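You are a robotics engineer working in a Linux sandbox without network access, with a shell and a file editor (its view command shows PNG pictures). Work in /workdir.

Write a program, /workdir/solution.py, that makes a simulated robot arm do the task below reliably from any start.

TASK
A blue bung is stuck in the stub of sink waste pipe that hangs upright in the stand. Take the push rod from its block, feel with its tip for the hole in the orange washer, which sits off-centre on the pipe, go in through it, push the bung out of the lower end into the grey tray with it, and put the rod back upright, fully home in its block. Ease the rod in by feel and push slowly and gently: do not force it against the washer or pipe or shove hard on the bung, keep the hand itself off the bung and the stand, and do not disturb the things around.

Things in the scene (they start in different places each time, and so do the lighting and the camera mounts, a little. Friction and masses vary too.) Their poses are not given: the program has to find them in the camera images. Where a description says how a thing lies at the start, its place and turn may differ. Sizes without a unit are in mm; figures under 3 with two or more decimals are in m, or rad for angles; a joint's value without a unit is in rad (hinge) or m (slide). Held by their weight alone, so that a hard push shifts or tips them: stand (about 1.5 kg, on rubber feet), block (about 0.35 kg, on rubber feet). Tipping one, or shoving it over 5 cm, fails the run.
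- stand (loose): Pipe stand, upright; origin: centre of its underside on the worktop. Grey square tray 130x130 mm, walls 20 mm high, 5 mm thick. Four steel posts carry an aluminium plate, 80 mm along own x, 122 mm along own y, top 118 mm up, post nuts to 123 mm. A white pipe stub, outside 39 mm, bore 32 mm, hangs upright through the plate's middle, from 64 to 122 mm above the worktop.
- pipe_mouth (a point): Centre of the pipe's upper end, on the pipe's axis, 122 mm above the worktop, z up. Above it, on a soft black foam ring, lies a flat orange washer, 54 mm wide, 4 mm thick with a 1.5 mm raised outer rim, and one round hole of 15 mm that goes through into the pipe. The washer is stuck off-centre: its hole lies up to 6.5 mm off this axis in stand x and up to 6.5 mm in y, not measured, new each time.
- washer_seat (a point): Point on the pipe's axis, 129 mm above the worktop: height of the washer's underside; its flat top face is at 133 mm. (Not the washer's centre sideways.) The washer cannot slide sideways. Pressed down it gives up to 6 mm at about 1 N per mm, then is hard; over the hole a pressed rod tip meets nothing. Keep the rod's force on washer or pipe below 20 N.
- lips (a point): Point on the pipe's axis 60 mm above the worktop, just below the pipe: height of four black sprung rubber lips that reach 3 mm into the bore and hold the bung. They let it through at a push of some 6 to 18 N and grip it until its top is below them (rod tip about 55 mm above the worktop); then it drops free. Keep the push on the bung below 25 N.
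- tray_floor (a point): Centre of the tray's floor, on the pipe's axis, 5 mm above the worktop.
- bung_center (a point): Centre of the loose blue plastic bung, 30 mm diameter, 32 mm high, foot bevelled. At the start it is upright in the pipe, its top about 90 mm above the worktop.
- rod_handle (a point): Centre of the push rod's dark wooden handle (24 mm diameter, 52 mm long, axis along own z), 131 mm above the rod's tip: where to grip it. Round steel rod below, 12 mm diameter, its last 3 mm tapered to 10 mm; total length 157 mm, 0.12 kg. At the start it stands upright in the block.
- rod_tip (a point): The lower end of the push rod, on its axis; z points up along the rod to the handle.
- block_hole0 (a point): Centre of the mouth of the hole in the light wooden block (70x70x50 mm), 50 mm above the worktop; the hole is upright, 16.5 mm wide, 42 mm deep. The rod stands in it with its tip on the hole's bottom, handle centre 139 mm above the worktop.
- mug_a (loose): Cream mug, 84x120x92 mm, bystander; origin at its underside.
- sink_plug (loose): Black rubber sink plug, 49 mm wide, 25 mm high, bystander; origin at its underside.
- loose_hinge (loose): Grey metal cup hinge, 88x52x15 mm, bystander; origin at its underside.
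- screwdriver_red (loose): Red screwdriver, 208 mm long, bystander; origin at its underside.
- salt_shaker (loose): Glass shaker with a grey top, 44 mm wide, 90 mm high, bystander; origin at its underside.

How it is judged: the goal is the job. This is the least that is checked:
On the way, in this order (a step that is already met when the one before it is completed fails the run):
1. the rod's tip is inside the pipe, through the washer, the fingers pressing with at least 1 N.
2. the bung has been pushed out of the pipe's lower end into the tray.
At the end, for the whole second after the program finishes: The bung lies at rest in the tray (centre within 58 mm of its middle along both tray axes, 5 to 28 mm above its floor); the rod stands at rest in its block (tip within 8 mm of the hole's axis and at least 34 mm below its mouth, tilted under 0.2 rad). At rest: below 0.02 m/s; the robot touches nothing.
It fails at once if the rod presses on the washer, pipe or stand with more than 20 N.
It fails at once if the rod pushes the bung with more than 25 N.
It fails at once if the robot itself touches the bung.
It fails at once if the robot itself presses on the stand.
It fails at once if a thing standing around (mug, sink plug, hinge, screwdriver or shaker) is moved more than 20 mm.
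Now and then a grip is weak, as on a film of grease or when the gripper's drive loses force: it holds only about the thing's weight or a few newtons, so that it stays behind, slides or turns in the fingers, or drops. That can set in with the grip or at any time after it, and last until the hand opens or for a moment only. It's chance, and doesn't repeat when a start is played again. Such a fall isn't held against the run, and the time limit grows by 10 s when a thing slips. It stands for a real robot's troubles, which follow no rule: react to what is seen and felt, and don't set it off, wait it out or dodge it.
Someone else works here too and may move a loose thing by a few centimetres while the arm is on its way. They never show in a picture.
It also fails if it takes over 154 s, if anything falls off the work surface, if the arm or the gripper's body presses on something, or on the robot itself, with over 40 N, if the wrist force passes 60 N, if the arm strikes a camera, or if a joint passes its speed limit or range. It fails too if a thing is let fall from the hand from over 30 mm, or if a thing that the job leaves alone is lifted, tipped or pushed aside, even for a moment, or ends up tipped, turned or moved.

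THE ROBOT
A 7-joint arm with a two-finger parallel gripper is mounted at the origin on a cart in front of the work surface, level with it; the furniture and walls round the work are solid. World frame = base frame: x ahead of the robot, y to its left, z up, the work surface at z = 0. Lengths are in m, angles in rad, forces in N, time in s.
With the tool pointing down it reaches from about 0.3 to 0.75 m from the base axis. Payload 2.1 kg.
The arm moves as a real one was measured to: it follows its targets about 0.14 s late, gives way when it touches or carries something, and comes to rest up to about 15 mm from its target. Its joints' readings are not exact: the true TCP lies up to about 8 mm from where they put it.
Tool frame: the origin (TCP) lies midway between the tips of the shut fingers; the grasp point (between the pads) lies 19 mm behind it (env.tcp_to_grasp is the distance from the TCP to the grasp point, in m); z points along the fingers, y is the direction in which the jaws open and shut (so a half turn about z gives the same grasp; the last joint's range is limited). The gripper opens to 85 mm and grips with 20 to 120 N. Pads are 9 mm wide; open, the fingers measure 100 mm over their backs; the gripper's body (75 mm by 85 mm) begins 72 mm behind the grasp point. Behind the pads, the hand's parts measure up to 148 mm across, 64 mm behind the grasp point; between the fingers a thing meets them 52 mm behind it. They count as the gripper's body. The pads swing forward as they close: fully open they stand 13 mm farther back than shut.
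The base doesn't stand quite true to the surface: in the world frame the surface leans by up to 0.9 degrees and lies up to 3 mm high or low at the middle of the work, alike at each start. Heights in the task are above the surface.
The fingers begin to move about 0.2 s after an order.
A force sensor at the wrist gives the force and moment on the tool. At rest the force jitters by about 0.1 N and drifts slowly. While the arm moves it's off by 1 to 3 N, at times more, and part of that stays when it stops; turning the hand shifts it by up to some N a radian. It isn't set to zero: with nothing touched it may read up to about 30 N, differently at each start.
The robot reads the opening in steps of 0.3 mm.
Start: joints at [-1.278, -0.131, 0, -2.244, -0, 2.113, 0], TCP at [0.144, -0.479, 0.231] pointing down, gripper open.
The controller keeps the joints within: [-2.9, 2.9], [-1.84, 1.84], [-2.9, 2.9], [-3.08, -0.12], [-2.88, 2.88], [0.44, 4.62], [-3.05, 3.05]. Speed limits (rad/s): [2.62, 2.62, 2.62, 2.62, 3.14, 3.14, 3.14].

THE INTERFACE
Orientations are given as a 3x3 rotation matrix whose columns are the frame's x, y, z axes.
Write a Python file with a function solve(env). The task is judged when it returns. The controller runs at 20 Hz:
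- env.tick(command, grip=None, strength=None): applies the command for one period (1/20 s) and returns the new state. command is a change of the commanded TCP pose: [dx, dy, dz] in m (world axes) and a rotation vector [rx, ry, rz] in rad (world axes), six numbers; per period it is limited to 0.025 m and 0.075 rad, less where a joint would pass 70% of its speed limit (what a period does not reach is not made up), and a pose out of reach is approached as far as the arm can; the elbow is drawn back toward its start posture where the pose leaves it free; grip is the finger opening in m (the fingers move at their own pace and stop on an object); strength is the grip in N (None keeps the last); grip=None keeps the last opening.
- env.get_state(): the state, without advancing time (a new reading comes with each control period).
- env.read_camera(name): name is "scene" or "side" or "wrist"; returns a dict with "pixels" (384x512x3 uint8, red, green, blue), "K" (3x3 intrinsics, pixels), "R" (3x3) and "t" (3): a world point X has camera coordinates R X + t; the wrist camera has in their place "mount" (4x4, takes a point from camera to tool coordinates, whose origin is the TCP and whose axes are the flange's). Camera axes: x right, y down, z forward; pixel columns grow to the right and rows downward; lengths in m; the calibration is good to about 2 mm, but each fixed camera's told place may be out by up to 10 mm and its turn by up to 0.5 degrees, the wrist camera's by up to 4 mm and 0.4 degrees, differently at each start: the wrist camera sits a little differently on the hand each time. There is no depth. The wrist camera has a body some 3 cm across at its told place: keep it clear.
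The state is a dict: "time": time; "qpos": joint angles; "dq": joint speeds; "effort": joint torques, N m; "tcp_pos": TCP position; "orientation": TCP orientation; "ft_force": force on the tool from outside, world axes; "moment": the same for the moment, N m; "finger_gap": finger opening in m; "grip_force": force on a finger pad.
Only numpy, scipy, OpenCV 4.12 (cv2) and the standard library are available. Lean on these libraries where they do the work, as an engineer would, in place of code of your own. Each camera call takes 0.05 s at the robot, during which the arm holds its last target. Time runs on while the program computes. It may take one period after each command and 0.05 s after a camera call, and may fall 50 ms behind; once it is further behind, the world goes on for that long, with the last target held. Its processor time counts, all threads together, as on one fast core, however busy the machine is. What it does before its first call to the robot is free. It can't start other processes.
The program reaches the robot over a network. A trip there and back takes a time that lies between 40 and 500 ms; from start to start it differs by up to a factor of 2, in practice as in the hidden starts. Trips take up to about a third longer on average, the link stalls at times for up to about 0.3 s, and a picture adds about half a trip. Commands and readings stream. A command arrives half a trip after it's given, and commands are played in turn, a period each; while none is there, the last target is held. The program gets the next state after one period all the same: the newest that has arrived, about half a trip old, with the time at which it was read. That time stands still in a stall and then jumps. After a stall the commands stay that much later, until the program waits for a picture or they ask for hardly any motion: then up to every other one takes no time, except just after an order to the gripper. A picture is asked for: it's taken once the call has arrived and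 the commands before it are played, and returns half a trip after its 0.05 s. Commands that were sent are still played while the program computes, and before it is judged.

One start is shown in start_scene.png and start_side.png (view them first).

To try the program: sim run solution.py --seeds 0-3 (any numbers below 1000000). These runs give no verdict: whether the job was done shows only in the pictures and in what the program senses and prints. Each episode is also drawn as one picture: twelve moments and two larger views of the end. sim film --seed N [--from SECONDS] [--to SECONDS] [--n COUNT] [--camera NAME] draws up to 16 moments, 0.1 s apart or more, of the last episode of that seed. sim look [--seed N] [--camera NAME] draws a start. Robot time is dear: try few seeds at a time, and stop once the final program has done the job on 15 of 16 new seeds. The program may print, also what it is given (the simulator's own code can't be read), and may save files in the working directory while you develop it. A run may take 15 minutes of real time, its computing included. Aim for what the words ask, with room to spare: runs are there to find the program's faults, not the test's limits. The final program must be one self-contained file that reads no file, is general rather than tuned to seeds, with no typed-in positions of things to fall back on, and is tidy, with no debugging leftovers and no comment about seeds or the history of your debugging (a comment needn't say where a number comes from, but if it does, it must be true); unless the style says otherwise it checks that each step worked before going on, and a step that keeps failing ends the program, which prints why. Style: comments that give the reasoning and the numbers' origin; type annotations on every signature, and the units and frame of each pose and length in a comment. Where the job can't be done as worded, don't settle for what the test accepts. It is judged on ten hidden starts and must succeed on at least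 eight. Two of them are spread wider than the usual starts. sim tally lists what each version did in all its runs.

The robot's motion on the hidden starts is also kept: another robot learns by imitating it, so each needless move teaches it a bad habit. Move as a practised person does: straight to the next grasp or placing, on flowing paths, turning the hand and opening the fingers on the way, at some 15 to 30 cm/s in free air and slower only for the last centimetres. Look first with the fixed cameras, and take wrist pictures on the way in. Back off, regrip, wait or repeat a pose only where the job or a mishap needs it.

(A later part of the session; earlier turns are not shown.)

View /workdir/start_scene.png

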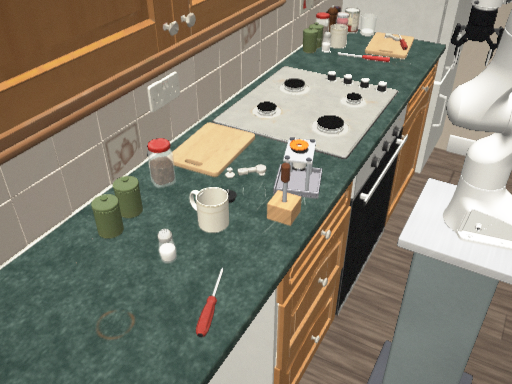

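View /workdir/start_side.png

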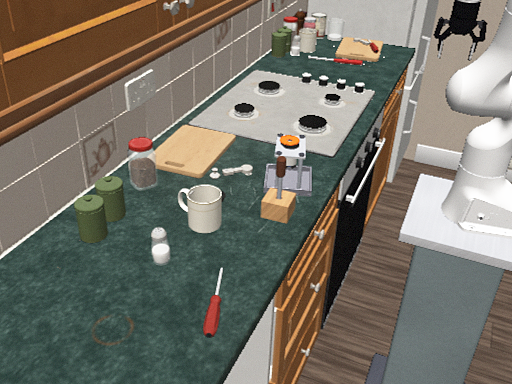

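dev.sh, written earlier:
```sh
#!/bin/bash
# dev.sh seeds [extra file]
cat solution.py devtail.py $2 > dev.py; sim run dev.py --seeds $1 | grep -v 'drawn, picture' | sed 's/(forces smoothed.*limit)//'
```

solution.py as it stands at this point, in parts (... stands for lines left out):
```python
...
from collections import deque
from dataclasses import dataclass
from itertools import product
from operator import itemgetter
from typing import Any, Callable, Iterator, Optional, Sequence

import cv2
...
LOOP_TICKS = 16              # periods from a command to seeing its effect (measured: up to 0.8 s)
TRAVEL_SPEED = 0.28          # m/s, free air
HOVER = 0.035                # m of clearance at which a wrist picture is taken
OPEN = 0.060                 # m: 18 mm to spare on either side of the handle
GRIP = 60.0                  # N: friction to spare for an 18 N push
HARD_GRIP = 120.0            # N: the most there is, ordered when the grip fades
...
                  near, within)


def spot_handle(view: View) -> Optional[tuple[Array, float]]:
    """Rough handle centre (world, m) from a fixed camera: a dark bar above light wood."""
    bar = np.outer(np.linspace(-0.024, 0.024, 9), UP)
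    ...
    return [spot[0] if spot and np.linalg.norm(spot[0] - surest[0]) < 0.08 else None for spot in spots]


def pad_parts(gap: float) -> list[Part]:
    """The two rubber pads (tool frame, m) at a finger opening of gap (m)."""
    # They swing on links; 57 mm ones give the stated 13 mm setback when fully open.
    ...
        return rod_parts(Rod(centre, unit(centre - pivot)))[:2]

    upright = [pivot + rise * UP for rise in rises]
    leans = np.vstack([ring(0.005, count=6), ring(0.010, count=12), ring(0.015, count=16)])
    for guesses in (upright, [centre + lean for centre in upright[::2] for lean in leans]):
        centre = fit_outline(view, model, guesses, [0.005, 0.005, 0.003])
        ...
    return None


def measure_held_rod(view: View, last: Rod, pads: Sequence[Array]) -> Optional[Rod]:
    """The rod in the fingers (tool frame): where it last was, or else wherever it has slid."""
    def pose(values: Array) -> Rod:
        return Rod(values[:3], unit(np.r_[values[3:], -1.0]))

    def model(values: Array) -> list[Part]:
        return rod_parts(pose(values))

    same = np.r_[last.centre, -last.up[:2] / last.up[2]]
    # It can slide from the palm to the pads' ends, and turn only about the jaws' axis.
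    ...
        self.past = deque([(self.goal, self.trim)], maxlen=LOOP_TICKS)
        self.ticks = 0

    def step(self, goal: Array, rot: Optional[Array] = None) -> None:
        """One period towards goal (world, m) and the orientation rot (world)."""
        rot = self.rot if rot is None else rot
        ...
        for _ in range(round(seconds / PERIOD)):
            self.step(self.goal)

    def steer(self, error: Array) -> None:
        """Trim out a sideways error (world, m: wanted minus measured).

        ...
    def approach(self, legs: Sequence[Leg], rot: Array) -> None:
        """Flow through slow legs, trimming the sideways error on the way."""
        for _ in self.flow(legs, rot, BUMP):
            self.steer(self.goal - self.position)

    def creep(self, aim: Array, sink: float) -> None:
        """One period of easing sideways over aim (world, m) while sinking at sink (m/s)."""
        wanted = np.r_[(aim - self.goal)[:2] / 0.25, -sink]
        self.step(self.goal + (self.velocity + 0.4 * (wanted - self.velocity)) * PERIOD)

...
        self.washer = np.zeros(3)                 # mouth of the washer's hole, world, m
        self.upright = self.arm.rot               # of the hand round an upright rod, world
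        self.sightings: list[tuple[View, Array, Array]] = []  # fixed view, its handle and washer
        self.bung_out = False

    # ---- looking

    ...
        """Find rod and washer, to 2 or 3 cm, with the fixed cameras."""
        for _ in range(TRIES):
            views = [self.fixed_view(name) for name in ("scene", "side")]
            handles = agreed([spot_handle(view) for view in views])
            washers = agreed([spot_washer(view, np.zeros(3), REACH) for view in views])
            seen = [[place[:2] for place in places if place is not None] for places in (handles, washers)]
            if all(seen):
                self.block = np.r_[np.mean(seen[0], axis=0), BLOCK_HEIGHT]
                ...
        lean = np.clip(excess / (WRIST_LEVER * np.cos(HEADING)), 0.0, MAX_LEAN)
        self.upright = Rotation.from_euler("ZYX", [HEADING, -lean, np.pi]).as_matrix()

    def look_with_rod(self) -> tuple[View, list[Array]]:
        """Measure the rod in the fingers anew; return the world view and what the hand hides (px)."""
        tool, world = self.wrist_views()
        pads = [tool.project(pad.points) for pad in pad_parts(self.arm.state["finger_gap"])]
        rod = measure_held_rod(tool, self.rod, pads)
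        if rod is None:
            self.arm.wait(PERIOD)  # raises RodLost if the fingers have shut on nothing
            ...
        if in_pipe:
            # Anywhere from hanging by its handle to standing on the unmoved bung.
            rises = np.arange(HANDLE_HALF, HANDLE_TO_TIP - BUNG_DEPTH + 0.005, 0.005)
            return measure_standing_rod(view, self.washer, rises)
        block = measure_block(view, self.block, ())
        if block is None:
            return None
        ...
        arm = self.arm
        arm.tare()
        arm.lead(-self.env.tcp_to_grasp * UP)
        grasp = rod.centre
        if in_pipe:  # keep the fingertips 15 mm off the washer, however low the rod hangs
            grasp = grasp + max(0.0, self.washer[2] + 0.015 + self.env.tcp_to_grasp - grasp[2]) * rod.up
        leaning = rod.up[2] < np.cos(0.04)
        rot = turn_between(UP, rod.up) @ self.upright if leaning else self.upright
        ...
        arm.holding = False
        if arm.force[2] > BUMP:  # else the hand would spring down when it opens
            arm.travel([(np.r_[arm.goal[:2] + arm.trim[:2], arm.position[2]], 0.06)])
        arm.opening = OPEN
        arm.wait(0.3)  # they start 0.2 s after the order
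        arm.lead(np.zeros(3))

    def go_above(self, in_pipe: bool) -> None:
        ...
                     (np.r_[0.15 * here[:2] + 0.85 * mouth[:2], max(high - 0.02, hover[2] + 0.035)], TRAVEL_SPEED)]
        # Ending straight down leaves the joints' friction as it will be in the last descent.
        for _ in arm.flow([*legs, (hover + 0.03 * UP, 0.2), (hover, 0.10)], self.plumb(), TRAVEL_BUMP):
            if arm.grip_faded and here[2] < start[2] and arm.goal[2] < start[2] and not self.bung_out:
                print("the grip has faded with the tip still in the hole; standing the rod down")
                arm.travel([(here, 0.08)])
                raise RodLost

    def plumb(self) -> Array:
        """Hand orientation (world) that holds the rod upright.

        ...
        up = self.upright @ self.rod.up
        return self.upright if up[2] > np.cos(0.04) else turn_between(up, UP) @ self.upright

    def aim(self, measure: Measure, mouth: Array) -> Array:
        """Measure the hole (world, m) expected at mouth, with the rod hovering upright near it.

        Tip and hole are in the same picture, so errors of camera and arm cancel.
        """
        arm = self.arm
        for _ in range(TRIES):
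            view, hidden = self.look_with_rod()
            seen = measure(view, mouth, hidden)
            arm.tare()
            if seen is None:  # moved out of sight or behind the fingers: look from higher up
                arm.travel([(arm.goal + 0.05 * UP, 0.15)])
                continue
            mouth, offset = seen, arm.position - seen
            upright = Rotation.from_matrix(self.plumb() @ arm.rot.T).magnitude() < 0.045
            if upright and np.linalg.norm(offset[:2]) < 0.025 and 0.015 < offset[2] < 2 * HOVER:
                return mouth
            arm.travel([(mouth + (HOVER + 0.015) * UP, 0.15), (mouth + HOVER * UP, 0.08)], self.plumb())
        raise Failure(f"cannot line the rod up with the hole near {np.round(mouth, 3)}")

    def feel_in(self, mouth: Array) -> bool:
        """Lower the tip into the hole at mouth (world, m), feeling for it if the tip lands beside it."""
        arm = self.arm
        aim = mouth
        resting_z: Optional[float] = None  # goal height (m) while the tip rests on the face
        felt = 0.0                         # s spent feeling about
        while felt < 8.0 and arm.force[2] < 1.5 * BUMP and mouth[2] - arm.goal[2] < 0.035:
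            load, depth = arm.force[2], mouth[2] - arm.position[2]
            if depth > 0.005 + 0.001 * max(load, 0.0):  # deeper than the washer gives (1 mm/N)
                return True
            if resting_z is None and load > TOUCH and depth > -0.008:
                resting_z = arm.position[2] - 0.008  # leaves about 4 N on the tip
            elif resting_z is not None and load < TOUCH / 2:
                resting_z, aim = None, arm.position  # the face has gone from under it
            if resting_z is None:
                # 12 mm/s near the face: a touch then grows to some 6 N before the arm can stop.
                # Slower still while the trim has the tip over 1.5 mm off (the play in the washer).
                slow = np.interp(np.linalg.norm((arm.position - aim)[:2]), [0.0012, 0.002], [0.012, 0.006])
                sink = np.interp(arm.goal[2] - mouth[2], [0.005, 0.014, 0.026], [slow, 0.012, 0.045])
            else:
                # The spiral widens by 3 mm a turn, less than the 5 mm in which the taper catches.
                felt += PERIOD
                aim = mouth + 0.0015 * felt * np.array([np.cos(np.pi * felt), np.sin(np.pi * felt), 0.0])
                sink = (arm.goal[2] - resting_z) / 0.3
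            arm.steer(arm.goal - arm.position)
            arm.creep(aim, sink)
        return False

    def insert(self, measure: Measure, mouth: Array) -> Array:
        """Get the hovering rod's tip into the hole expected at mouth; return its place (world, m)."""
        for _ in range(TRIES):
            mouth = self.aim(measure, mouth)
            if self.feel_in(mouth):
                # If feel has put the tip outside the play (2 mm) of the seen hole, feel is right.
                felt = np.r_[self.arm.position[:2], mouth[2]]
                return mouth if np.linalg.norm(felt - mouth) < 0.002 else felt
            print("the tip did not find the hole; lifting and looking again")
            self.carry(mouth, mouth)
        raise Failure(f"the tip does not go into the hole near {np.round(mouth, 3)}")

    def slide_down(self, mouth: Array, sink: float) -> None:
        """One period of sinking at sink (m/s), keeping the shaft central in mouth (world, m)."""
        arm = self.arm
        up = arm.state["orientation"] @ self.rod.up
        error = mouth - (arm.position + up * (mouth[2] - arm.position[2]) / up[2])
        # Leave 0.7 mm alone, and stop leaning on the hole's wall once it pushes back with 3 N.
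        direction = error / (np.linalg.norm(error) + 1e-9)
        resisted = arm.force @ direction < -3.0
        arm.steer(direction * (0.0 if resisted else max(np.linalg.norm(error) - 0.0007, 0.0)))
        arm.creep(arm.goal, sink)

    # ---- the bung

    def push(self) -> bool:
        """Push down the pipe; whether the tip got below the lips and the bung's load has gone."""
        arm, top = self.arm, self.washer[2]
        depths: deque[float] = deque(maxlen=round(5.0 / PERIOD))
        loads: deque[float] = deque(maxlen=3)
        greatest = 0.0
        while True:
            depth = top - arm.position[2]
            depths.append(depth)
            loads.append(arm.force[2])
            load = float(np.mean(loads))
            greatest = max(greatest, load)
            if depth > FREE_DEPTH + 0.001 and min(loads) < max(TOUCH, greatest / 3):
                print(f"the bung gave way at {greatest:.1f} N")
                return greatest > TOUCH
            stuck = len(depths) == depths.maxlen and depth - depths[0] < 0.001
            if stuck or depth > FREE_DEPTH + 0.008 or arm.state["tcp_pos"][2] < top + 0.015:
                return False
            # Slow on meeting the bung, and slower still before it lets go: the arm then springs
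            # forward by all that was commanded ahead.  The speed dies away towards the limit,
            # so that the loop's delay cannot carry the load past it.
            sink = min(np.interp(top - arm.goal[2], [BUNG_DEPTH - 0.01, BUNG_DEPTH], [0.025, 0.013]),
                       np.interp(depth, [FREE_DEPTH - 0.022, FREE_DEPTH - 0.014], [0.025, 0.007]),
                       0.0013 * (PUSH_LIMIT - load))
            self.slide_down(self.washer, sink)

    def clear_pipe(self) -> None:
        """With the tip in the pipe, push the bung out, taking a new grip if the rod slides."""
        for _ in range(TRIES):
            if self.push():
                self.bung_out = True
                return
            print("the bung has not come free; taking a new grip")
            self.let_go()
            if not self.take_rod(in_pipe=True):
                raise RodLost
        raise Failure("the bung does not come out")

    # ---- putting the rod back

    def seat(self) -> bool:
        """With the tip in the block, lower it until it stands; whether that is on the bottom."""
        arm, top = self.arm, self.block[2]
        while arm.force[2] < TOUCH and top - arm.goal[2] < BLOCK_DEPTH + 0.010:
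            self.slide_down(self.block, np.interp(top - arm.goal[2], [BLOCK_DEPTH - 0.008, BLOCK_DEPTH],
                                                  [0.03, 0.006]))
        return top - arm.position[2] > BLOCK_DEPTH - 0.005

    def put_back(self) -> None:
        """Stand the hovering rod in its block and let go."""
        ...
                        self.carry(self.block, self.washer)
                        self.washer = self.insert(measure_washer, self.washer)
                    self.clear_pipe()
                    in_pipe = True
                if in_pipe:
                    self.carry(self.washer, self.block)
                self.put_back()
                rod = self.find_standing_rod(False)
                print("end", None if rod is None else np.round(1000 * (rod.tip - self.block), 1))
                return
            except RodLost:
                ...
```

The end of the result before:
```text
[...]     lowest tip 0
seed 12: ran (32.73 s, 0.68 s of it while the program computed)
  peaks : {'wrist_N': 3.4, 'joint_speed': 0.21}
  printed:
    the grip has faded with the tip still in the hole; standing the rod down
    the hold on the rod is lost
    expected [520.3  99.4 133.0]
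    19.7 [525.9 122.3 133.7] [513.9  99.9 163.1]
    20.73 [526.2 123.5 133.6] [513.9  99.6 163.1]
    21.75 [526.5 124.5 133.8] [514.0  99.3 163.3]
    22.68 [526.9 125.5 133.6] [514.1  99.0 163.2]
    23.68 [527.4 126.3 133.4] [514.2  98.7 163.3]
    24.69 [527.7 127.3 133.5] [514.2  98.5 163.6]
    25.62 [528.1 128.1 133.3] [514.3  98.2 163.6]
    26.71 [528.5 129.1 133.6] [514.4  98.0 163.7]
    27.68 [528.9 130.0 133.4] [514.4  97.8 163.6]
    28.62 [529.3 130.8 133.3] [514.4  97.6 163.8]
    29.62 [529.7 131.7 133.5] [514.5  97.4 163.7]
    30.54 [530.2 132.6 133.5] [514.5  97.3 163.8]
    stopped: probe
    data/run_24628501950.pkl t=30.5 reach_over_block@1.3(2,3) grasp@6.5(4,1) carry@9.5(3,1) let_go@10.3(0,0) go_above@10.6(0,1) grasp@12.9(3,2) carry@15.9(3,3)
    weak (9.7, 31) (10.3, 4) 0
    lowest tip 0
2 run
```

```bash
cd /workdir; cat > t9.py <<'E'
import pickle,glob,cv2,numpy as np,sys
import solution as S
np.set_printoptions(precision=1,suppress=True,linewidth=200)
def fv(c):return S.View(c['pixels'].astype(np.float32),c['K'],c['R'].T,-c['R'].T@c['t'])
def cen(v,p):
    u=v.project(p).astype(int);im=v.pixels[u[1]-12:u[1]+13,u[0]-16:u[0]+17];w=np.clip(im[...,0]-im[...,2]-60,0,60);y,x=np.mgrid[-12:13,-16:17]
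    return v.at_height(u+np.array([(w*x).sum(),(w*y).sum()])/w.sum(),.131)
ims=[]
for f in sorted(glob.glob('data/run_*')):
    if f[9:20]<sys.argv[1]:continue
    D=pickle.load(open(f,'rb'));a,b=fv(D['pics'][0][1]),fv(D['pics'][-1][1]);p=S.spot_washer(a,np.zeros(3),.78)[0];q=S.spot_washer(b,p,.12)
    if q is None:print(f[-9:],None);continue
    tp=[k['s']['time'] for k in D['ticks'] if k['tag']=='push'][:1]
    print(f[-9:],p[:2]*1e3,(cen(b,q[0])-cen(a,p))[:2]*1e3,'t %.0f'%D['pics'][-1][2]['time'],np.round(tp))
    if f[-9:-4] in('41037','00423','01950'):
        u=a.project(p).astype(int);ims.append(np.hstack([cv2.resize(v.pixels[u[1]-40:u[1]+80,u[0]-80:u[0]+60,::-1].astype(np.uint8),None,fx=5,fy=5,interpolation=cv2.INTER_CUBIC) for v in(a,b)]))
if ims:cv2.imwrite('pics/m.png',np.vstack(ims))
E
python3 t9.py 0
```

View /workdir/pics/m.png

```text
59842.pkl [456.8  73.5] [-11.1  -2.5] t 6 []
75763.pkl [509.3 167.2] [-5.7 -2. ] t 7 []
09000.pkl [470.3  31.3] [ 0. -0.] t 37 [18.]
09711.pkl [478.8  77.9] [ -0.7 -14.7] t 42 [24.]
11954.pkl [471.9  63.9] [ 3.1 10.1] t 35 [17.]
89844.pkl [515.2 105.5] [ 8.  23.2] t 35 [17.]
26890.pkl [483.  49.] [-1.   3.3] t 37 [18.]
59504.pkl [465.7 112.9] [-4.4 -2.5] t 33 [16.]
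45311.pkl [462.5 197.9] [11.1 23.1] t 40 [22.]
95365.pkl [534.1   5.2] [ 0.1 -0.1] t 68 []
75914.pkl [551.7  27.3] [ 0.1 -0.1] t 12 []
82014.pkl [516.8  30.1] [ -4.3 -31.6] t 36 [17.]
00655.pkl [500.3 109.3] [-21.2 -29.2] t 33 [16.]
47802.pkl [464.1  15.2] [18.3 27.2] t 38 [21.]
18123.pkl None
79301.pkl [551.7  27.3] [-0.1  0.7] t 35 [16.]
61559.pkl None
07215.pkl [462.5 197.9] [ 2.2 23.8] t 35 [18.]
41037.pkl [547.6  87.5] [14.6 36.9] t 38 [20.]
41740.pkl [515.2 105.5] [20.9 37.6] t 48 [25.]
82251.pkl [462.5 197.9] [ 3.8 35.9] t 55 [30.]
00423.pkl [547.6  87.5] [16.8 47.9] t 54 [30.]
49313.pkl [547.6  87.5] [ 9.9 31.6] t 26 []
01950.pkl [515.2 105.5] [ 9.6 25.8] t 31 []
```

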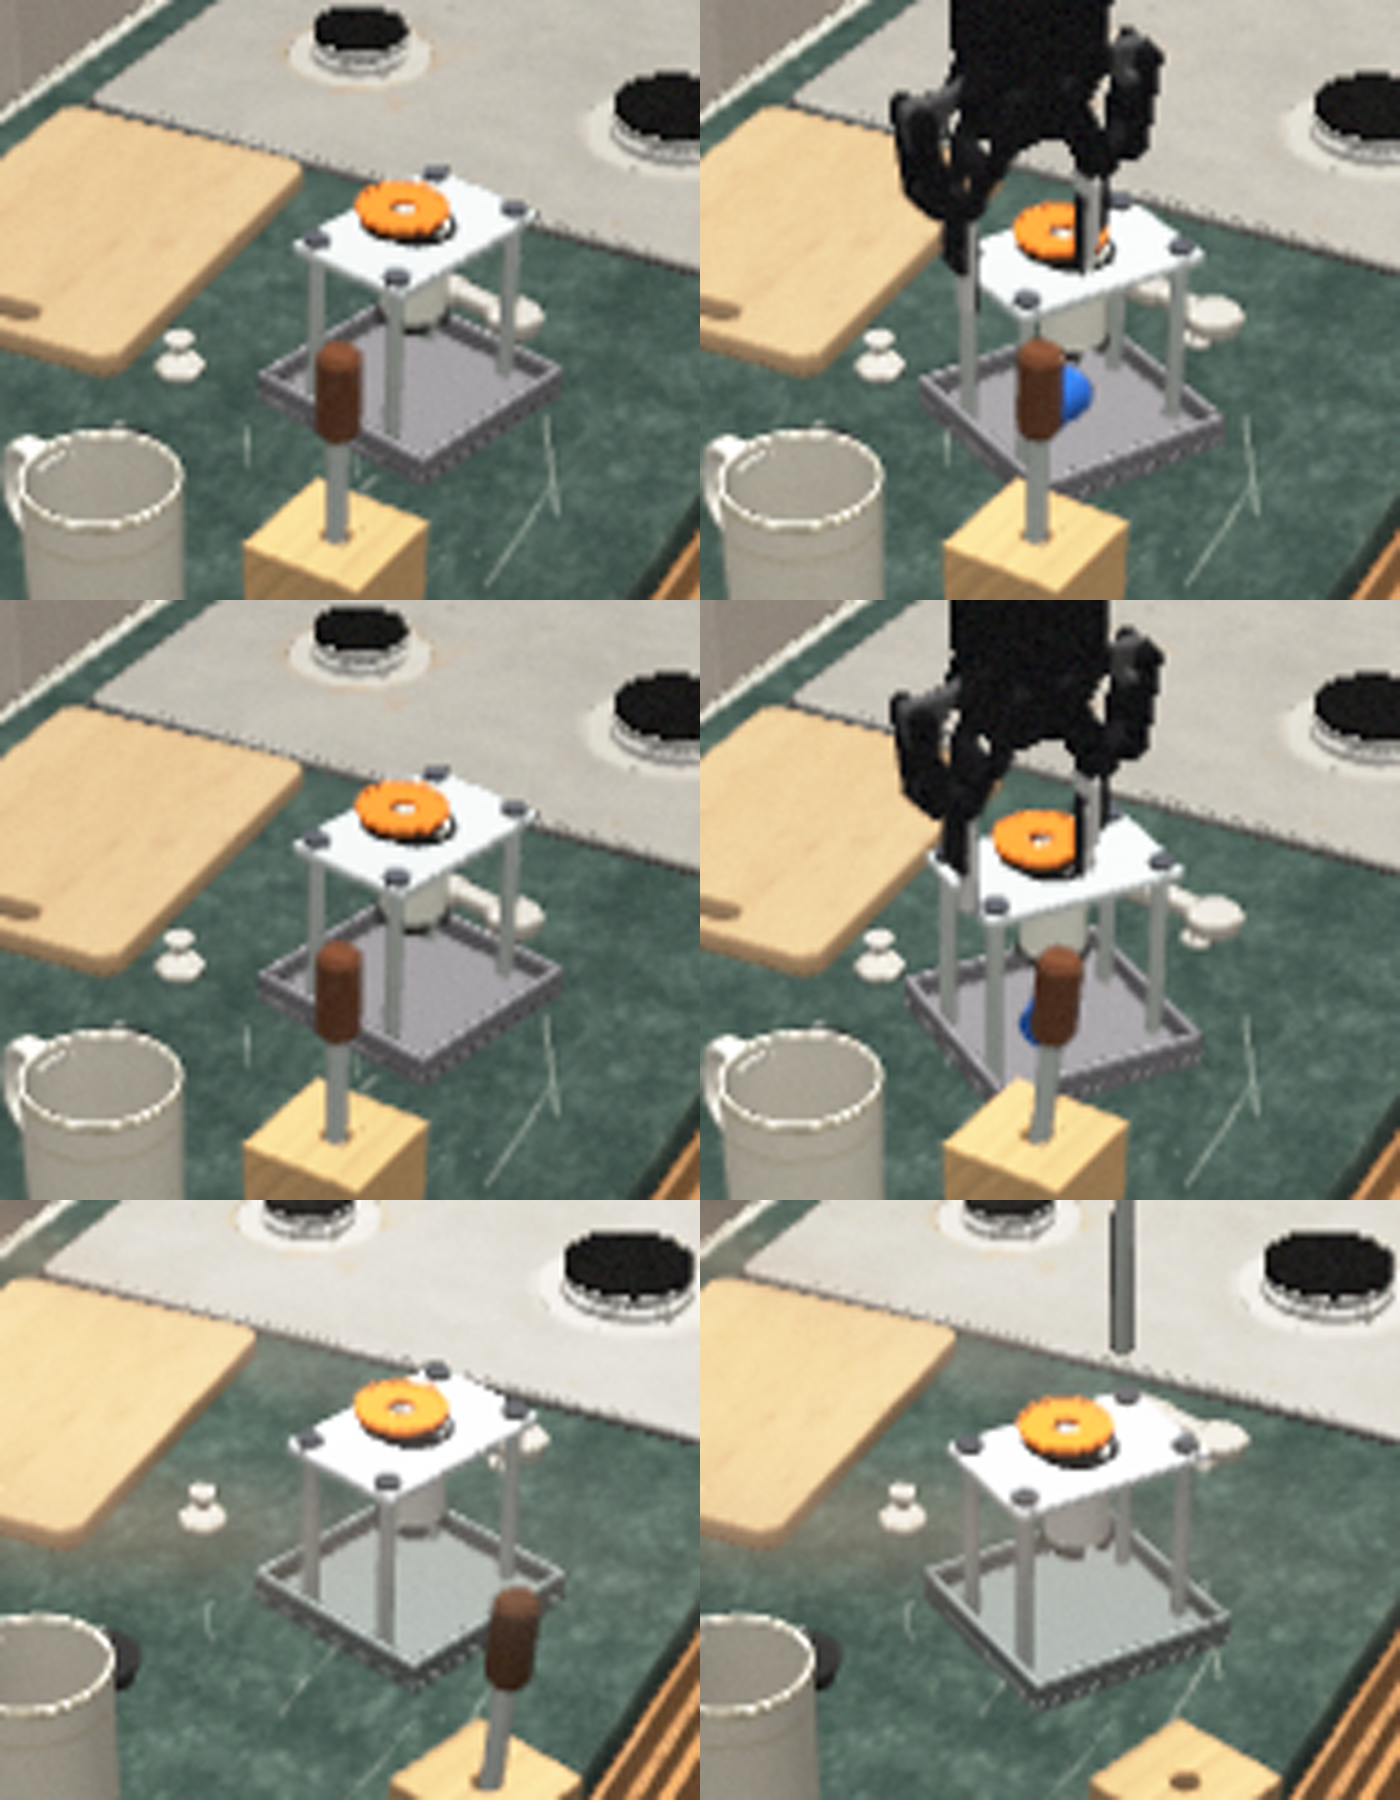

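```bash
cd /workdir; cat > t10.py <<'E'
import pickle,glob,cv2,numpy as np,sys
import solution as S
def fv(c):return S.View(c['pixels'].astype(np.float32),c['K'],c['R'].T,-c['R'].T@c['t'])
ims=[]
for n in sys.argv[1:]:
    D=pickle.load(open(glob.glob('data/run_*%s.pkl'%n)[0],'rb'));a,b=fv(D['pics'][0][1]),fv(D['pics'][-1][1]);p=S.spot_washer(a,np.zeros(3),.78)[0]
    u=a.project(p).astype(int);im=np.hstack([cv2.resize(v.pixels[u[1]-25:u[1]+85,u[0]-50:u[0]+50,::-1].astype(np.uint8),None,fx=3.2,fy=3.2,interpolation=cv2.INTER_CUBIC) for v in(a,b)])
    for x in(160,480):cv2.drawMarker(im,(x,80),(0,0,255),0,120,1)
    cv2.putText(im,n,(5,20),0,.6,(0,0,255),2);ims.append(im)
while len(ims)%3:ims.append(ims[0]*0)
cv2.imwrite('pics/m.png',np.vstack([np.hstack(ims[i:i+3]) for i in range(0,len(ims),3)]))
E
python3 t10.py 59842 09711 11954 89844 26890 59504 45311 82014 00655 47802 18123 61559
```

View /workdir/pics/m.png

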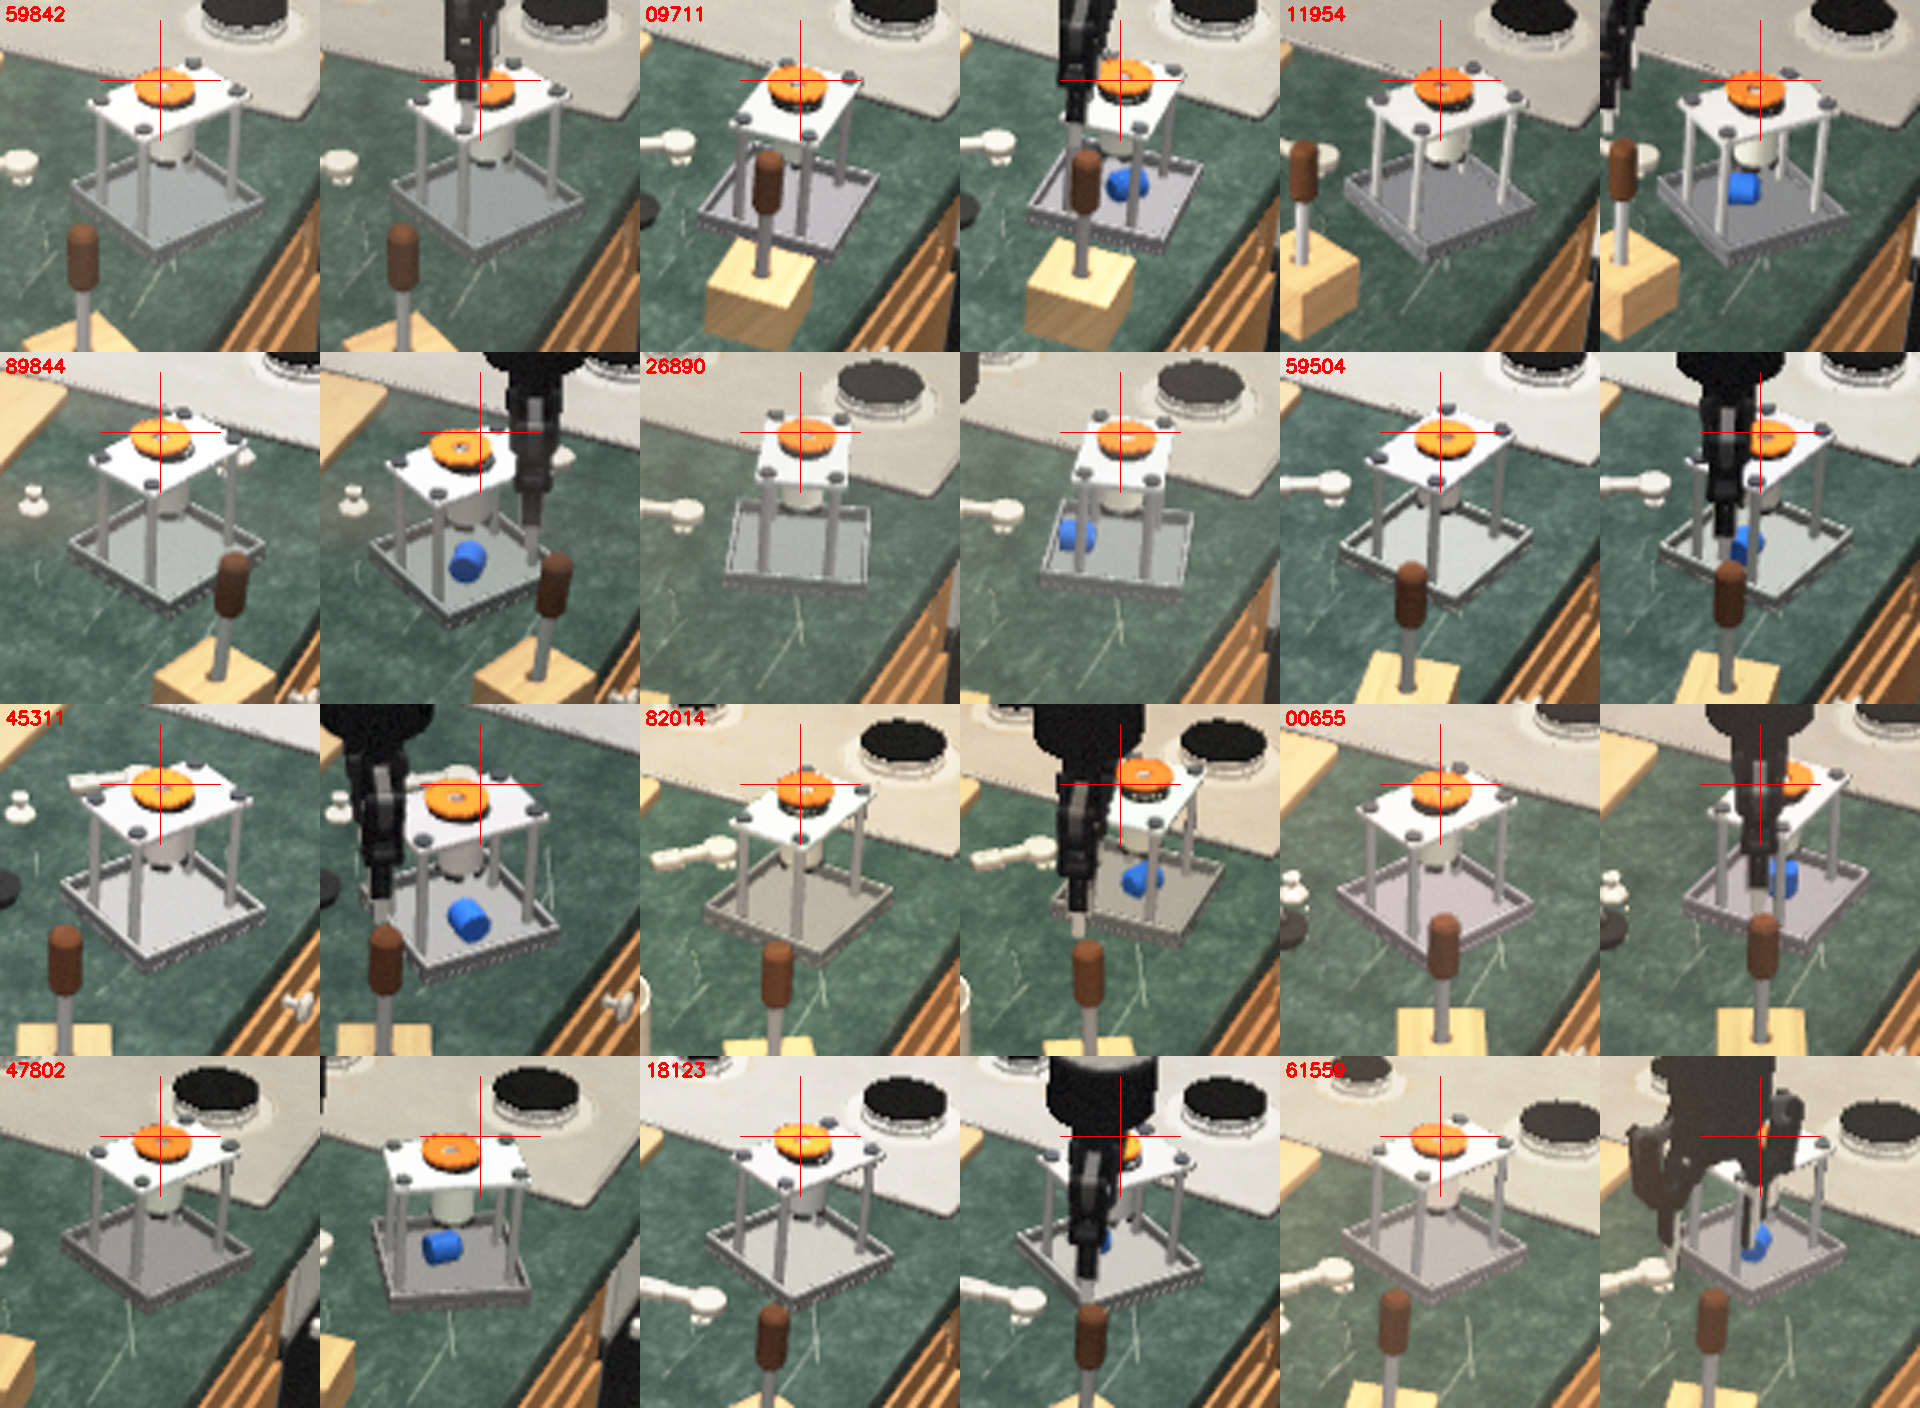

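```bash
cd /workdir; cat > edlib.py <<'E'
s=open('solution.py').read()
def rep(a,b,n=1):
    global s
    assert s.count(a)==n,(a,s.count(a))
    s=s.replace(a,b)
def between(a,b,new):
    global s
    i=s.index(a);j=s.index(b,i);s=s[:i]+new+s[j:]
def save():open('solution.py','w').write(s)
E
cat > ed2.py <<'E'
from edlib import *
rep("OPEN = 0.060                 # m: 18 mm to spare on either side of the handle","OPEN = 0.070                 # m: clears the handle even at the rod's full lean in the block")
rep("TRIES = 4\n","FINGER_ROOM = 0.015          # m kept between the fingertips and the washer\nTRIES = 4\n")
between("def spot_handle(","def pad_parts",'''def spot_handle(view: View, near: Array, within: float) -> Optional[tuple[Array, float]]:
    """Rough handle centre (world, m) from a fixed camera: a dark bar above a light block."""
    bar = np.outer(np.linspace(-0.024, 0.024, 9), UP)
    top = ring(0.022, BLOCK_HEIGHT - HANDLE_HEIGHT)
    side = view.axes[:, 0]
    return locate(view, HANDLE_HEIGHT, [(DARK_WOOD, bar, np.vstack([bar + 0.022 * side, bar - 0.022 * side])),
                                        (LIGHT_WOOD, top, np.vstack([top + 0.075 * side, top - 0.075 * side]))],
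                  near, within)


def spot_in_all(views: Sequence[View],
                spot: Callable[[View, Array, float], Optional[tuple[Array, float]]]) -> list[Optional[Array]]:
    """Each view's place (world, m) for a thing: of their favourites, the one all see best."""
    best, places = 0.0, [None] * len(views)
    for favourite in filter(None, (spot(view, np.zeros(3), REACH) for view in views)):
        spots = [spot(view, favourite[0], 0.08) for view in views]  # they differ by up to 5 cm
        score = sum(found[1] for found in spots if found)
        if score > best:
            best, places = score, [found[0] if found else None for found in spots]
    return places


''')
rep("from operator import itemgetter\n","")
rep("""            handles = agreed([spot_handle(view) for view in views])
            washers = agreed([spot_washer(view, np.zeros(3), REACH) for view in views])
""","""            handles, washers = spot_in_all(views, spot_handle), spot_in_all(views, spot_washer)
""")
rep("ring(0.015, count=16)])","ring(0.015, count=18)])")
rep('''def measure_held_rod(view: View, last: Rod, pads: Sequence[Array]) -> Optional[Rod]:
    """The rod in the fingers (tool frame): where it last was, or else wherever it has slid."""''',
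'''def measure_held_rod(view: View, last: Rod, pads: Sequence[Array], shaft_shows: bool) -> Optional[Rod]:
    """The rod in the fingers (tool frame): where it last was, or else wherever it has slid."""''')
rep("        return rod_parts(pose(values))\n","        return rod_parts(pose(values))[:3 if shaft_shows else 2]\n")
rep("def look_with_rod(self) ->","def look_with_rod(self, shaft_shows: bool = True) ->")
rep("measure_held_rod(tool, self.rod, pads)","measure_held_rod(tool, self.rod, pads, shaft_shows)")
rep("    def step(self",'''    def take_trim(self) -> None:
        """At rest after a descent, take the trim from where the led point really is."""
        commanded = self.goal + self.trim
        self.trim = (commanded - self.position) * [1, 1, 0]
        self.goal = commanded - self.trim
        self.past = deque([(self.goal, self.trim)], maxlen=LOOP_TICKS)

    def step(self''')
between("    def steer(","    def flow(",'''    def steer(self) -> None:
        """Trim out the sideways error.

        The measured place answers to the goal and trim of a loop's delay ago, so it is
        held against those.  It says nothing while a move is on its way or still settling.
        """
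        goal, trim = self.past[0]
        if self.ticks > 1.5 * LOOP_TICKS and np.linalg.norm((goal - self.goal)[:2]) < 0.002:
            self.trim = self.trim + 0.15 * (trim + goal - self.position - self.trim) * [1, 1, 0]

''')
rep("            self.steer(self.goal - self.position)\n","            self.steer()\n")
rep("        wanted = np.r_[","        self.steer()\n        wanted = np.r_[")
rep("        self.bung_out = False\n","        self.drift = np.zeros(3)                  # of the hole last aimed at, world, m/s\n        self.bung_out = False\n")
rep("""            return measure_standing_rod(view, self.washer, rises)
""","""            rod = measure_standing_rod(view, self.washer, rises)
            if rod is None:
                return None
            washer = measure_washer(view, self.washer, [view.project(part.points) for part in rod_parts(rod)])
            self.washer = self.washer if washer is None else washer
            # The fingers close about 3 s after the picture.
            return Rod(rod.centre + 3.0 * self.drift, unit(rod.centre - self.washer))
""")
rep("""        grasp = rod.centre
        if in_pipe:  # keep the fingertips 15 mm off the washer, however low the rod hangs
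            grasp = grasp + max(0.0, self.washer[2] + 0.015 +""","""        arm.take_trim()
        grasp = rod.centre
        if in_pipe:  # keep the fingertips off the washer, however low the rod hangs
            grasp = grasp + max(0.0, self.washer[2] + FINGER_ROOM +""")
rep("""        arm.opening = OPEN
        arm.wait(0.3)  # they start 0.2 s after the order
""","""        for gap in np.linspace(0.022, 0.028, 6):  # gently at first, so as not to flick the rod
            arm.opening = gap
            arm.wait(PERIOD)
        arm.opening = OPEN
        arm.wait(0.15)
""")
between("            if arm.grip_faded and here[2]","    def plumb(",'''            if arm.grip_faded and max(here[2], arm.goal[2]) < start[2]:
                print("the grip has faded with the tip still in the hole; standing the rod down")
                # In the emptied pipe it has to go down until its handle nearly rests on the washer.
                spare = (here - arm.rot @ arm.point)[2] - self.washer[2] - FINGER_ROOM
                arm.travel([(here - spare * UP if self.bung_out and start is self.washer else here, 0.06)])
                raise RodLost

''')
between("    def aim(","    # ---- the bung",'''    def aim(self, measure: Measure, mouth: Array) -> Array:
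        """Measure the hole (world, m) expected at mouth, with the rod hovering upright near it.

        Tip and hole are in the same picture, so errors of camera and arm cancel.  A hole
        found out of place may still be moving (the stand can creep by over 1 mm/s), so it
        gets a second picture from close above, and the two give its drift.
        """
        arm = self.arm
        self.drift, seen_at = np.zeros(3), None
        for _ in range(TRIES + 1):
            view, hidden = self.look_with_rod()
            seen = measure(view, mouth, hidden)
            arm.tare()
            if seen is None:  # out of sight or behind the fingers: look from higher up
                arm.travel([(arm.goal + 0.04 * UP, 0.15)])
                continue
            moved, offset, mouth = (seen - mouth) * [1, 1, 0], arm.position - seen, seen
            if seen_at is not None:
                self.drift = np.clip(moved / (arm.state["time"] - seen_at), -0.003, 0.003)
                arm.take_trim()
            expected = seen_at is not None or np.linalg.norm(moved) < 0.006  # the fixed cameras' error
            upright = Rotation.from_matrix(self.plumb() @ arm.rot.T).magnitude() < 0.045
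            if expected and upright and np.linalg.norm(offset[:2]) < 0.012 and offset[2] < 1.5 * HOVER:
                return mouth
            seen_at = arm.state["time"]
            arm.approach([(mouth + 0.028 * UP, 0.12), (mouth + 0.014 * UP, 0.05)], self.plumb())
        raise Failure(f"cannot line the rod up with the hole near {np.round(mouth, 3)}")

    def feel_in(self, mouth: Array) -> Optional[Array]:
        """Lower the tip into the hole seen at mouth (world, m), feeling for it if the tip lands
        beside it.  Returns where the hole turned out to be, or None."""
        arm = self.arm
        aim = mouth = mouth + 1.2 * self.drift  # the picture's age plus the arm's delay, in s
        resting_z: Optional[float] = None       # goal height (m) while the tip rests on the face
        felt = 0.0                              # s spent feeling about
        while felt < 7.0 and arm.force[2] < 1.5 * BUMP and mouth[2] - arm.goal[2] < 0.035:
            load, depth = arm.force[2], mouth[2] - arm.position[2]
            if depth > 0.005 + 0.001 * max(load, 0.0):  # deeper than the washer gives (1 mm/N)
                return np.r_[arm.position[:2], mouth[2]] if felt else mouth
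            if resting_z is None and load > TOUCH and depth > -0.008:
                resting_z = arm.position[2] - 0.002
            elif resting_z is not None and load < TOUCH / 2:
                resting_z, aim = None, arm.position  # the face has gone from under it
            if resting_z is not None:
                # The spiral widens by 3 mm a turn, less than the 5 mm in which the taper catches.
                # It starts 2 mm out, since friction holds the tip about that far behind.
                felt += PERIOD
                aim = mouth + (0.002 + 0.0015 * felt) * np.array([np.cos(np.pi * felt), np.sin(np.pi * felt), 0])
                sink = (arm.goal[2] - resting_z) / 0.3
            else:
                if not felt:  # the rod's load stops the creep
                    aim = mouth = mouth + self.drift * PERIOD
                # 12 mm/s near the face: a touch then grows to some 6 N before the arm can stop.
                # Half that while the tip is further off than its 1.5 mm of play in the washer.
                off = np.linalg.norm((arm.position - aim + self.drift * LOOP_TICKS * PERIOD)[:2])
                slow = np.interp(off, [0.0012, 0.002], [0.012, 0.006])
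                sink = np.interp(arm.goal[2] - mouth[2], [0.005, 0.014, 0.026], [slow, 0.012, 0.045])
            arm.creep(aim, sink)
        return None

    def insert(self, measure: Measure, mouth: Array) -> Array:
        """Get the hovering rod's tip into the hole expected at mouth; return its place (world, m)."""
        for _ in range(TRIES):
            mouth = self.aim(measure, mouth)
            found = self.feel_in(mouth)
            if found is not None:
                return found
            print("the tip did not find the hole; lifting and looking again")
            self.carry(mouth, mouth)
        raise Failure(f"the tip does not go into the hole near {np.round(mouth, 3)}")

    def slide_down(self, mouth: Array, sink: float) -> Array:
        """One period of sinking at sink (m/s) with the shaft central in mouth (world, m).

        Returns mouth, shifted to give way to any side force over the sensor's 1.5 N of error.
        """
        arm = self.arm
        side = arm.force * [1, 1, 0]
        mouth = mouth + side * max(1 - 1.5 / (np.linalg.norm(side) + 1e-9), 0.0) * 0.001 * PERIOD
        up = arm.state["orientation"] @ self.rod.up
        arm.creep(mouth + up * (arm.position[2] - mouth[2]) / up[2], sink)
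        return mouth

''')
between("            if depth > FREE_DEPTH + 0.001 and","            # Slow on meeting",'''            if depth > FREE_DEPTH + 0.001 and min(loads) < TOUCH:
                print(f"the push took {greatest:.1f} N")
                return greatest > TOUCH
            stuck = len(depths) == depths.maxlen and depth - depths[0] < 0.001
            too_low = depth > FREE_DEPTH + 0.006 or arm.state["tcp_pos"][2] < top + FINGER_ROOM
            if stuck or too_low or (arm.grip_faded and depth > BUNG_DEPTH):
                return False
''')
rep("            self.slide_down(self.washer, sink)","            self.washer = self.slide_down(self.washer, sink)")
between("    def clear_pipe(","    # ---- putting the rod back",'''    def clear_pipe(self) -> None:
        """With the tip in the pipe, push the bung out, taking a new grip if the rod slides."""
        arm = self.arm
        for _ in range(TRIES):
            if self.push():
                return
            # The feel was not that of a bung let go.  The picture tells how deep the tip really is.
            if arm.force[2] > BUMP:
                arm.travel([(np.r_[arm.goal[:2] + arm.trim[:2], arm.position[2]], 0.06)])
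            self.look_with_rod(shaft_shows=False)
            to_go = FREE_DEPTH + 0.002 - (self.washer[2] - arm.position[2])
            if to_go < 0:
                return
            if arm.grip_faded or arm.state["tcp_pos"][2] - to_go < self.washer[2] + FINGER_ROOM + 0.003:
                print("the rod slides in the fingers; taking a new grip")
                self.let_go()
                self.go_above(in_pipe=True)
                if not self.take_rod(in_pipe=True):
                    raise RodLost
        raise Failure("the bung does not come out")

''')
rep("""            self.slide_down(self.block, np.interp(top - arm.goal[2], [BLOCK_DEPTH - 0.008, BLOCK_DEPTH],
                                                  [0.03, 0.006]))""","""            sink = np.interp(top - arm.goal[2], [BLOCK_DEPTH - 0.008, BLOCK_DEPTH], [0.03, 0.006])
            self.block = self.slide_down(self.block, sink)""")
rep("""                    in_pipe = True
""","""                    self.bung_out = in_pipe = True
""")
rep("""np.round(1000 * (rod.tip - self.block), 1))""","""(np.round(1000 * (rod.tip - self.block), 1), round(np.arccos(rod.up[2]), 3)))""")
save()
E
python3 ed2.py; python3 - <<'E'
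import pickle,glob,numpy as np,time
import solution as S
np.set_printoptions(precision=3,suppress=True,linewidth=200)
def fv(c):return S.View(c['pixels'].astype(np.float32),c['K'],c['R'].T,-c['R'].T@c['t'])
seen=set()
L=[[pickle.load(open(f,'rb'))['pics'][i][1] for i in(0,1)] for f in sorted(glob.glob('data/run_*'))]+[[pickle.load(open(f,'rb'))[n] for n in('scene','side')] for f in glob.glob('data/start*')]
for cs in L:
    k=tuple(cs[0]['t'])
    if k in seen:continue
    seen.add(k);V=[fv(c) for c in cs];t=time.process_time();h=S.spot_in_all(V,S.spot_handle);w=S.spot_in_all(V,S.spot_washer);t=time.process_time()-t
    print(*[a[:2] for a in h+w],[round(S.spot_handle(v,np.zeros(3),.78)[1],2) for v in V],round(t,2))
E
cat >> devtail.py <<'E'
_g=Job.grasp
def _g2(self,rod,ip):
    r=_g(self,rod,ip); print('grasp x,z by joints',np.round(self.rod.centre[::2]*1e3,1), 'lean %.1f'%np.degrees(np.arccos(rod.up[2])),'hand %.0f'%np.degrees(np.arccos(-self.upright[2,2]))); return r
Job.grasp=_g2
_a=Job.aim
def _a2(self,me,m):
    r=_a(self,me,m); print('aim',np.round(r*1e3),'moved',np.round((r-m)[:2]*1e3,1),'drift',np.round(self.drift[:2]*1e3,2),'rod',np.round(self.rod.centre[::2]*1e3,1)); return r
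Job.aim=_a2
E
./dev.sh 12,13,15,17
```

```text
[0.408 0.335] [0.412 0.354] [0.455 0.073] [0.459 0.097] [0.94, 0.91] 0.17
[0.442 0.366] [0.438 0.353] [0.509 0.166] [0.503 0.149] [0.81, 0.92] 0.21
[0.407 0.372] [0.423 0.37 ] [0.472 0.032] [0.49 0.03] [0.94, 0.91] 0.19
[0.432 0.241] [0.43  0.229] [0.479 0.078] [0.482 0.063] [0.92, 0.94] 0.16
[0.505 0.259] [0.528 0.256] [0.472 0.064] [0.495 0.062] [0.9, 0.93] 0.16
[0.372 0.29 ] [0.38  0.296] [0.515 0.106] [0.522 0.107] [0.69, 0.83] 0.16
[0.482 0.384] [0.492 0.37 ] [0.481 0.047] [0.492 0.03 ] [0.85, 0.95] 0.16
[0.389 0.333] [0.406 0.3  ] [0.466 0.113] [0.488 0.071] [0.83, 0.87] 0.16
[0.413 0.444] [0.42 0.45] [0.462 0.198] [0.473 0.202] [0.95, 0.91] 0.16
[0.428 0.298] [0.429 0.314] [0.536 0.005] [0.539 0.026] [0.96, 0.94] 0.2
[0.547 0.199] [0.559 0.214] [0.551 0.027] [0.565 0.036] [0.72, 0.93] 0.18
[0.41  0.303] [0.4   0.292] [0.517 0.03 ] [0.506 0.009] [0.91, 0.9] 0.19
[0.4   0.324] [0.405 0.328] [0.5   0.109] [0.505 0.116] [0.83, 0.88] 0.19
[0.501 0.28 ] [0.517 0.279] [0.464 0.015] [0.48  0.016] [0.93, 0.93] 0.17
[0.399 0.299] [0.386 0.319] [0.513 0.009] [0.499 0.038] [0.82, 0.86] 0.17
[0.485 0.281] [0.487 0.284] [0.548 0.087] [0.545 0.09 ] [0.92, 0.94] 0.18
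[0.438 0.329] [0.439 0.34 ] [0.461 0.081] [0.461 0.099] [0.92, 0.95] 0.16
[0.479 0.245] [0.493 0.248] [0.452 0.025] [0.468 0.028] [0.93, 0.94] 0.18
[0.442 0.263] [0.433 0.273] [0.54 0.06] [0.53 0.07] [0.92, 0.94] 0.16
[0.399 0.327] [0.386 0.326] [0.568 0.093] [0.552 0.091] [0.76, 0.88] 0.19
seed 12: ran (36.75 s, 0.48 s of it while the program computed)
  peaks : {'wrist_N': 12.44, 'joint_speed': 0.21}
  printed:
    grasp x,z by joints [ -0.9 -16.9] lean 5.2 hand 0
    aim [524. 119. 133.] moved [ 4.  20.4] drift [0.32 1.35] rod [ -1.4 -16.3]
    the push took 12.8 N
    aim [385. 294.  51.] moved [0.2 0.4] drift [0. 0.] rod [ -1.3 -16. ]
    end (array([  1.3,   1.1, -42.5]), np.float64(0.081))
    data/run_24896916959.pkl t=34.5 reach_over_block@1.3(2,3) grasp@6.4(4,1) carry@9.5(3,4) aim@13.3(1,2) feel_in@15.4(1,1) push@18.1(13,5) carry@23.2(3,3) feel_in@27.4(1,1) seat@30.2(5,1) let_go@32.0(5,1) go_above@32.4(5,1)
    lowest tip 46
seed 13: ran (37.43 s, 0.58 s of it while the program computed)
  peaks : {'wrist_N': 14.93, 'joint_speed': 0.27}
  printed:
    grasp x,z by joints [ -3.4 -19.1] lean 0.6 hand 1
    aim [561. 107. 133.] moved [ 2.6 20.6] drift [0.32 1.61] rod [ -4.2 -21. ]
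    the push took 16.3 N
    aim [496. 283.  51.] moved [-0.5  0.8] drift [0. 0.] rod [ -4.1 -20.8]
    end (array([  0.1,   0.7, -41.6]), np.float64(0.032))
    data/run_24901354739.pkl t=35.1 reach_over_block@1.4(2,3) grasp@6.5(2,1) carry@9.8(4,2) aim@13.5(0,1) feel_in@15.8(1,1) push@18.3(16,3) carry@23.7(2,3) feel_in@27.9(0,1) seat@30.7(7,1) let_go@32.4(6,1) go_above@32.9(6,1)
    lowest tip 45
seed 15: ran (37.26 s, 0.62 s of it while the program computed)
  peaks : {'wrist_N': 6.48, 'joint_speed': 0.29}
  printed:
    grasp x,z by joints [ -0.4 -19.6] lean 0.6 hand 0
    aim [487. 203. 135.] moved [ 0.6 21.7] drift [0.37 1.59] rod [ -2.3 -20.4]
    the push took 7.6 N
    aim [430. 439.  53.] moved [-1.1  0.5] drift [0. 0.] rod [ -2.4 -20.5]
    end (array([ -0.1,   0.4, -41.7]), np.float64(0.02))
    data/run_24898081601.pkl t=35.0 reach_over_block@1.4(3,4) grasp@6.9(3,4) carry@10.1(5,2) aim@14.1(1,1) feel_in@16.2(1,1) push@18.7(8,3) carry@23.8(3,2) feel_in@28.0(1,1) seat@30.8(4,2) let_go@32.4(6,2) go_above@32.9(6,2)
    lowest tip 47
seed 17: ran (38.82 s, 0.39 s of it while the program computed)
  peaks : {'wrist_N': 13.4, 'joint_speed': 0.21}
  printed:
    grasp x,z by joints [ -0.6 -17.1] lean 0.7 hand 0
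    aim [507.   3. 132.] moved [ -5.1 -19.1] drift [-0.3  -1.21] rod [ -0.7 -17.4]
    the push took 13.9 N
    aim [406. 302.  52.] moved [-0.2  0.4] drift [0. 0.] rod [ -1.  -18.1]
    end (array([ -0.1,   0.3, -42.4]), np.float64(0.016))
    data/run_24897680891.pkl t=36.5 reach_over_block@1.5(2,3) grasp@6.6(3,1) carry@9.7(6,4) aim@13.9(1,1) feel_in@16.0(1,1) push@18.5(14,3) carry@23.6(3,3) feel_in@28.3(1,1) seat@31.8(5,2) let_go@33.7(6,2) go_above@34.1(6,2)
    lowest tip 45
4 run
```

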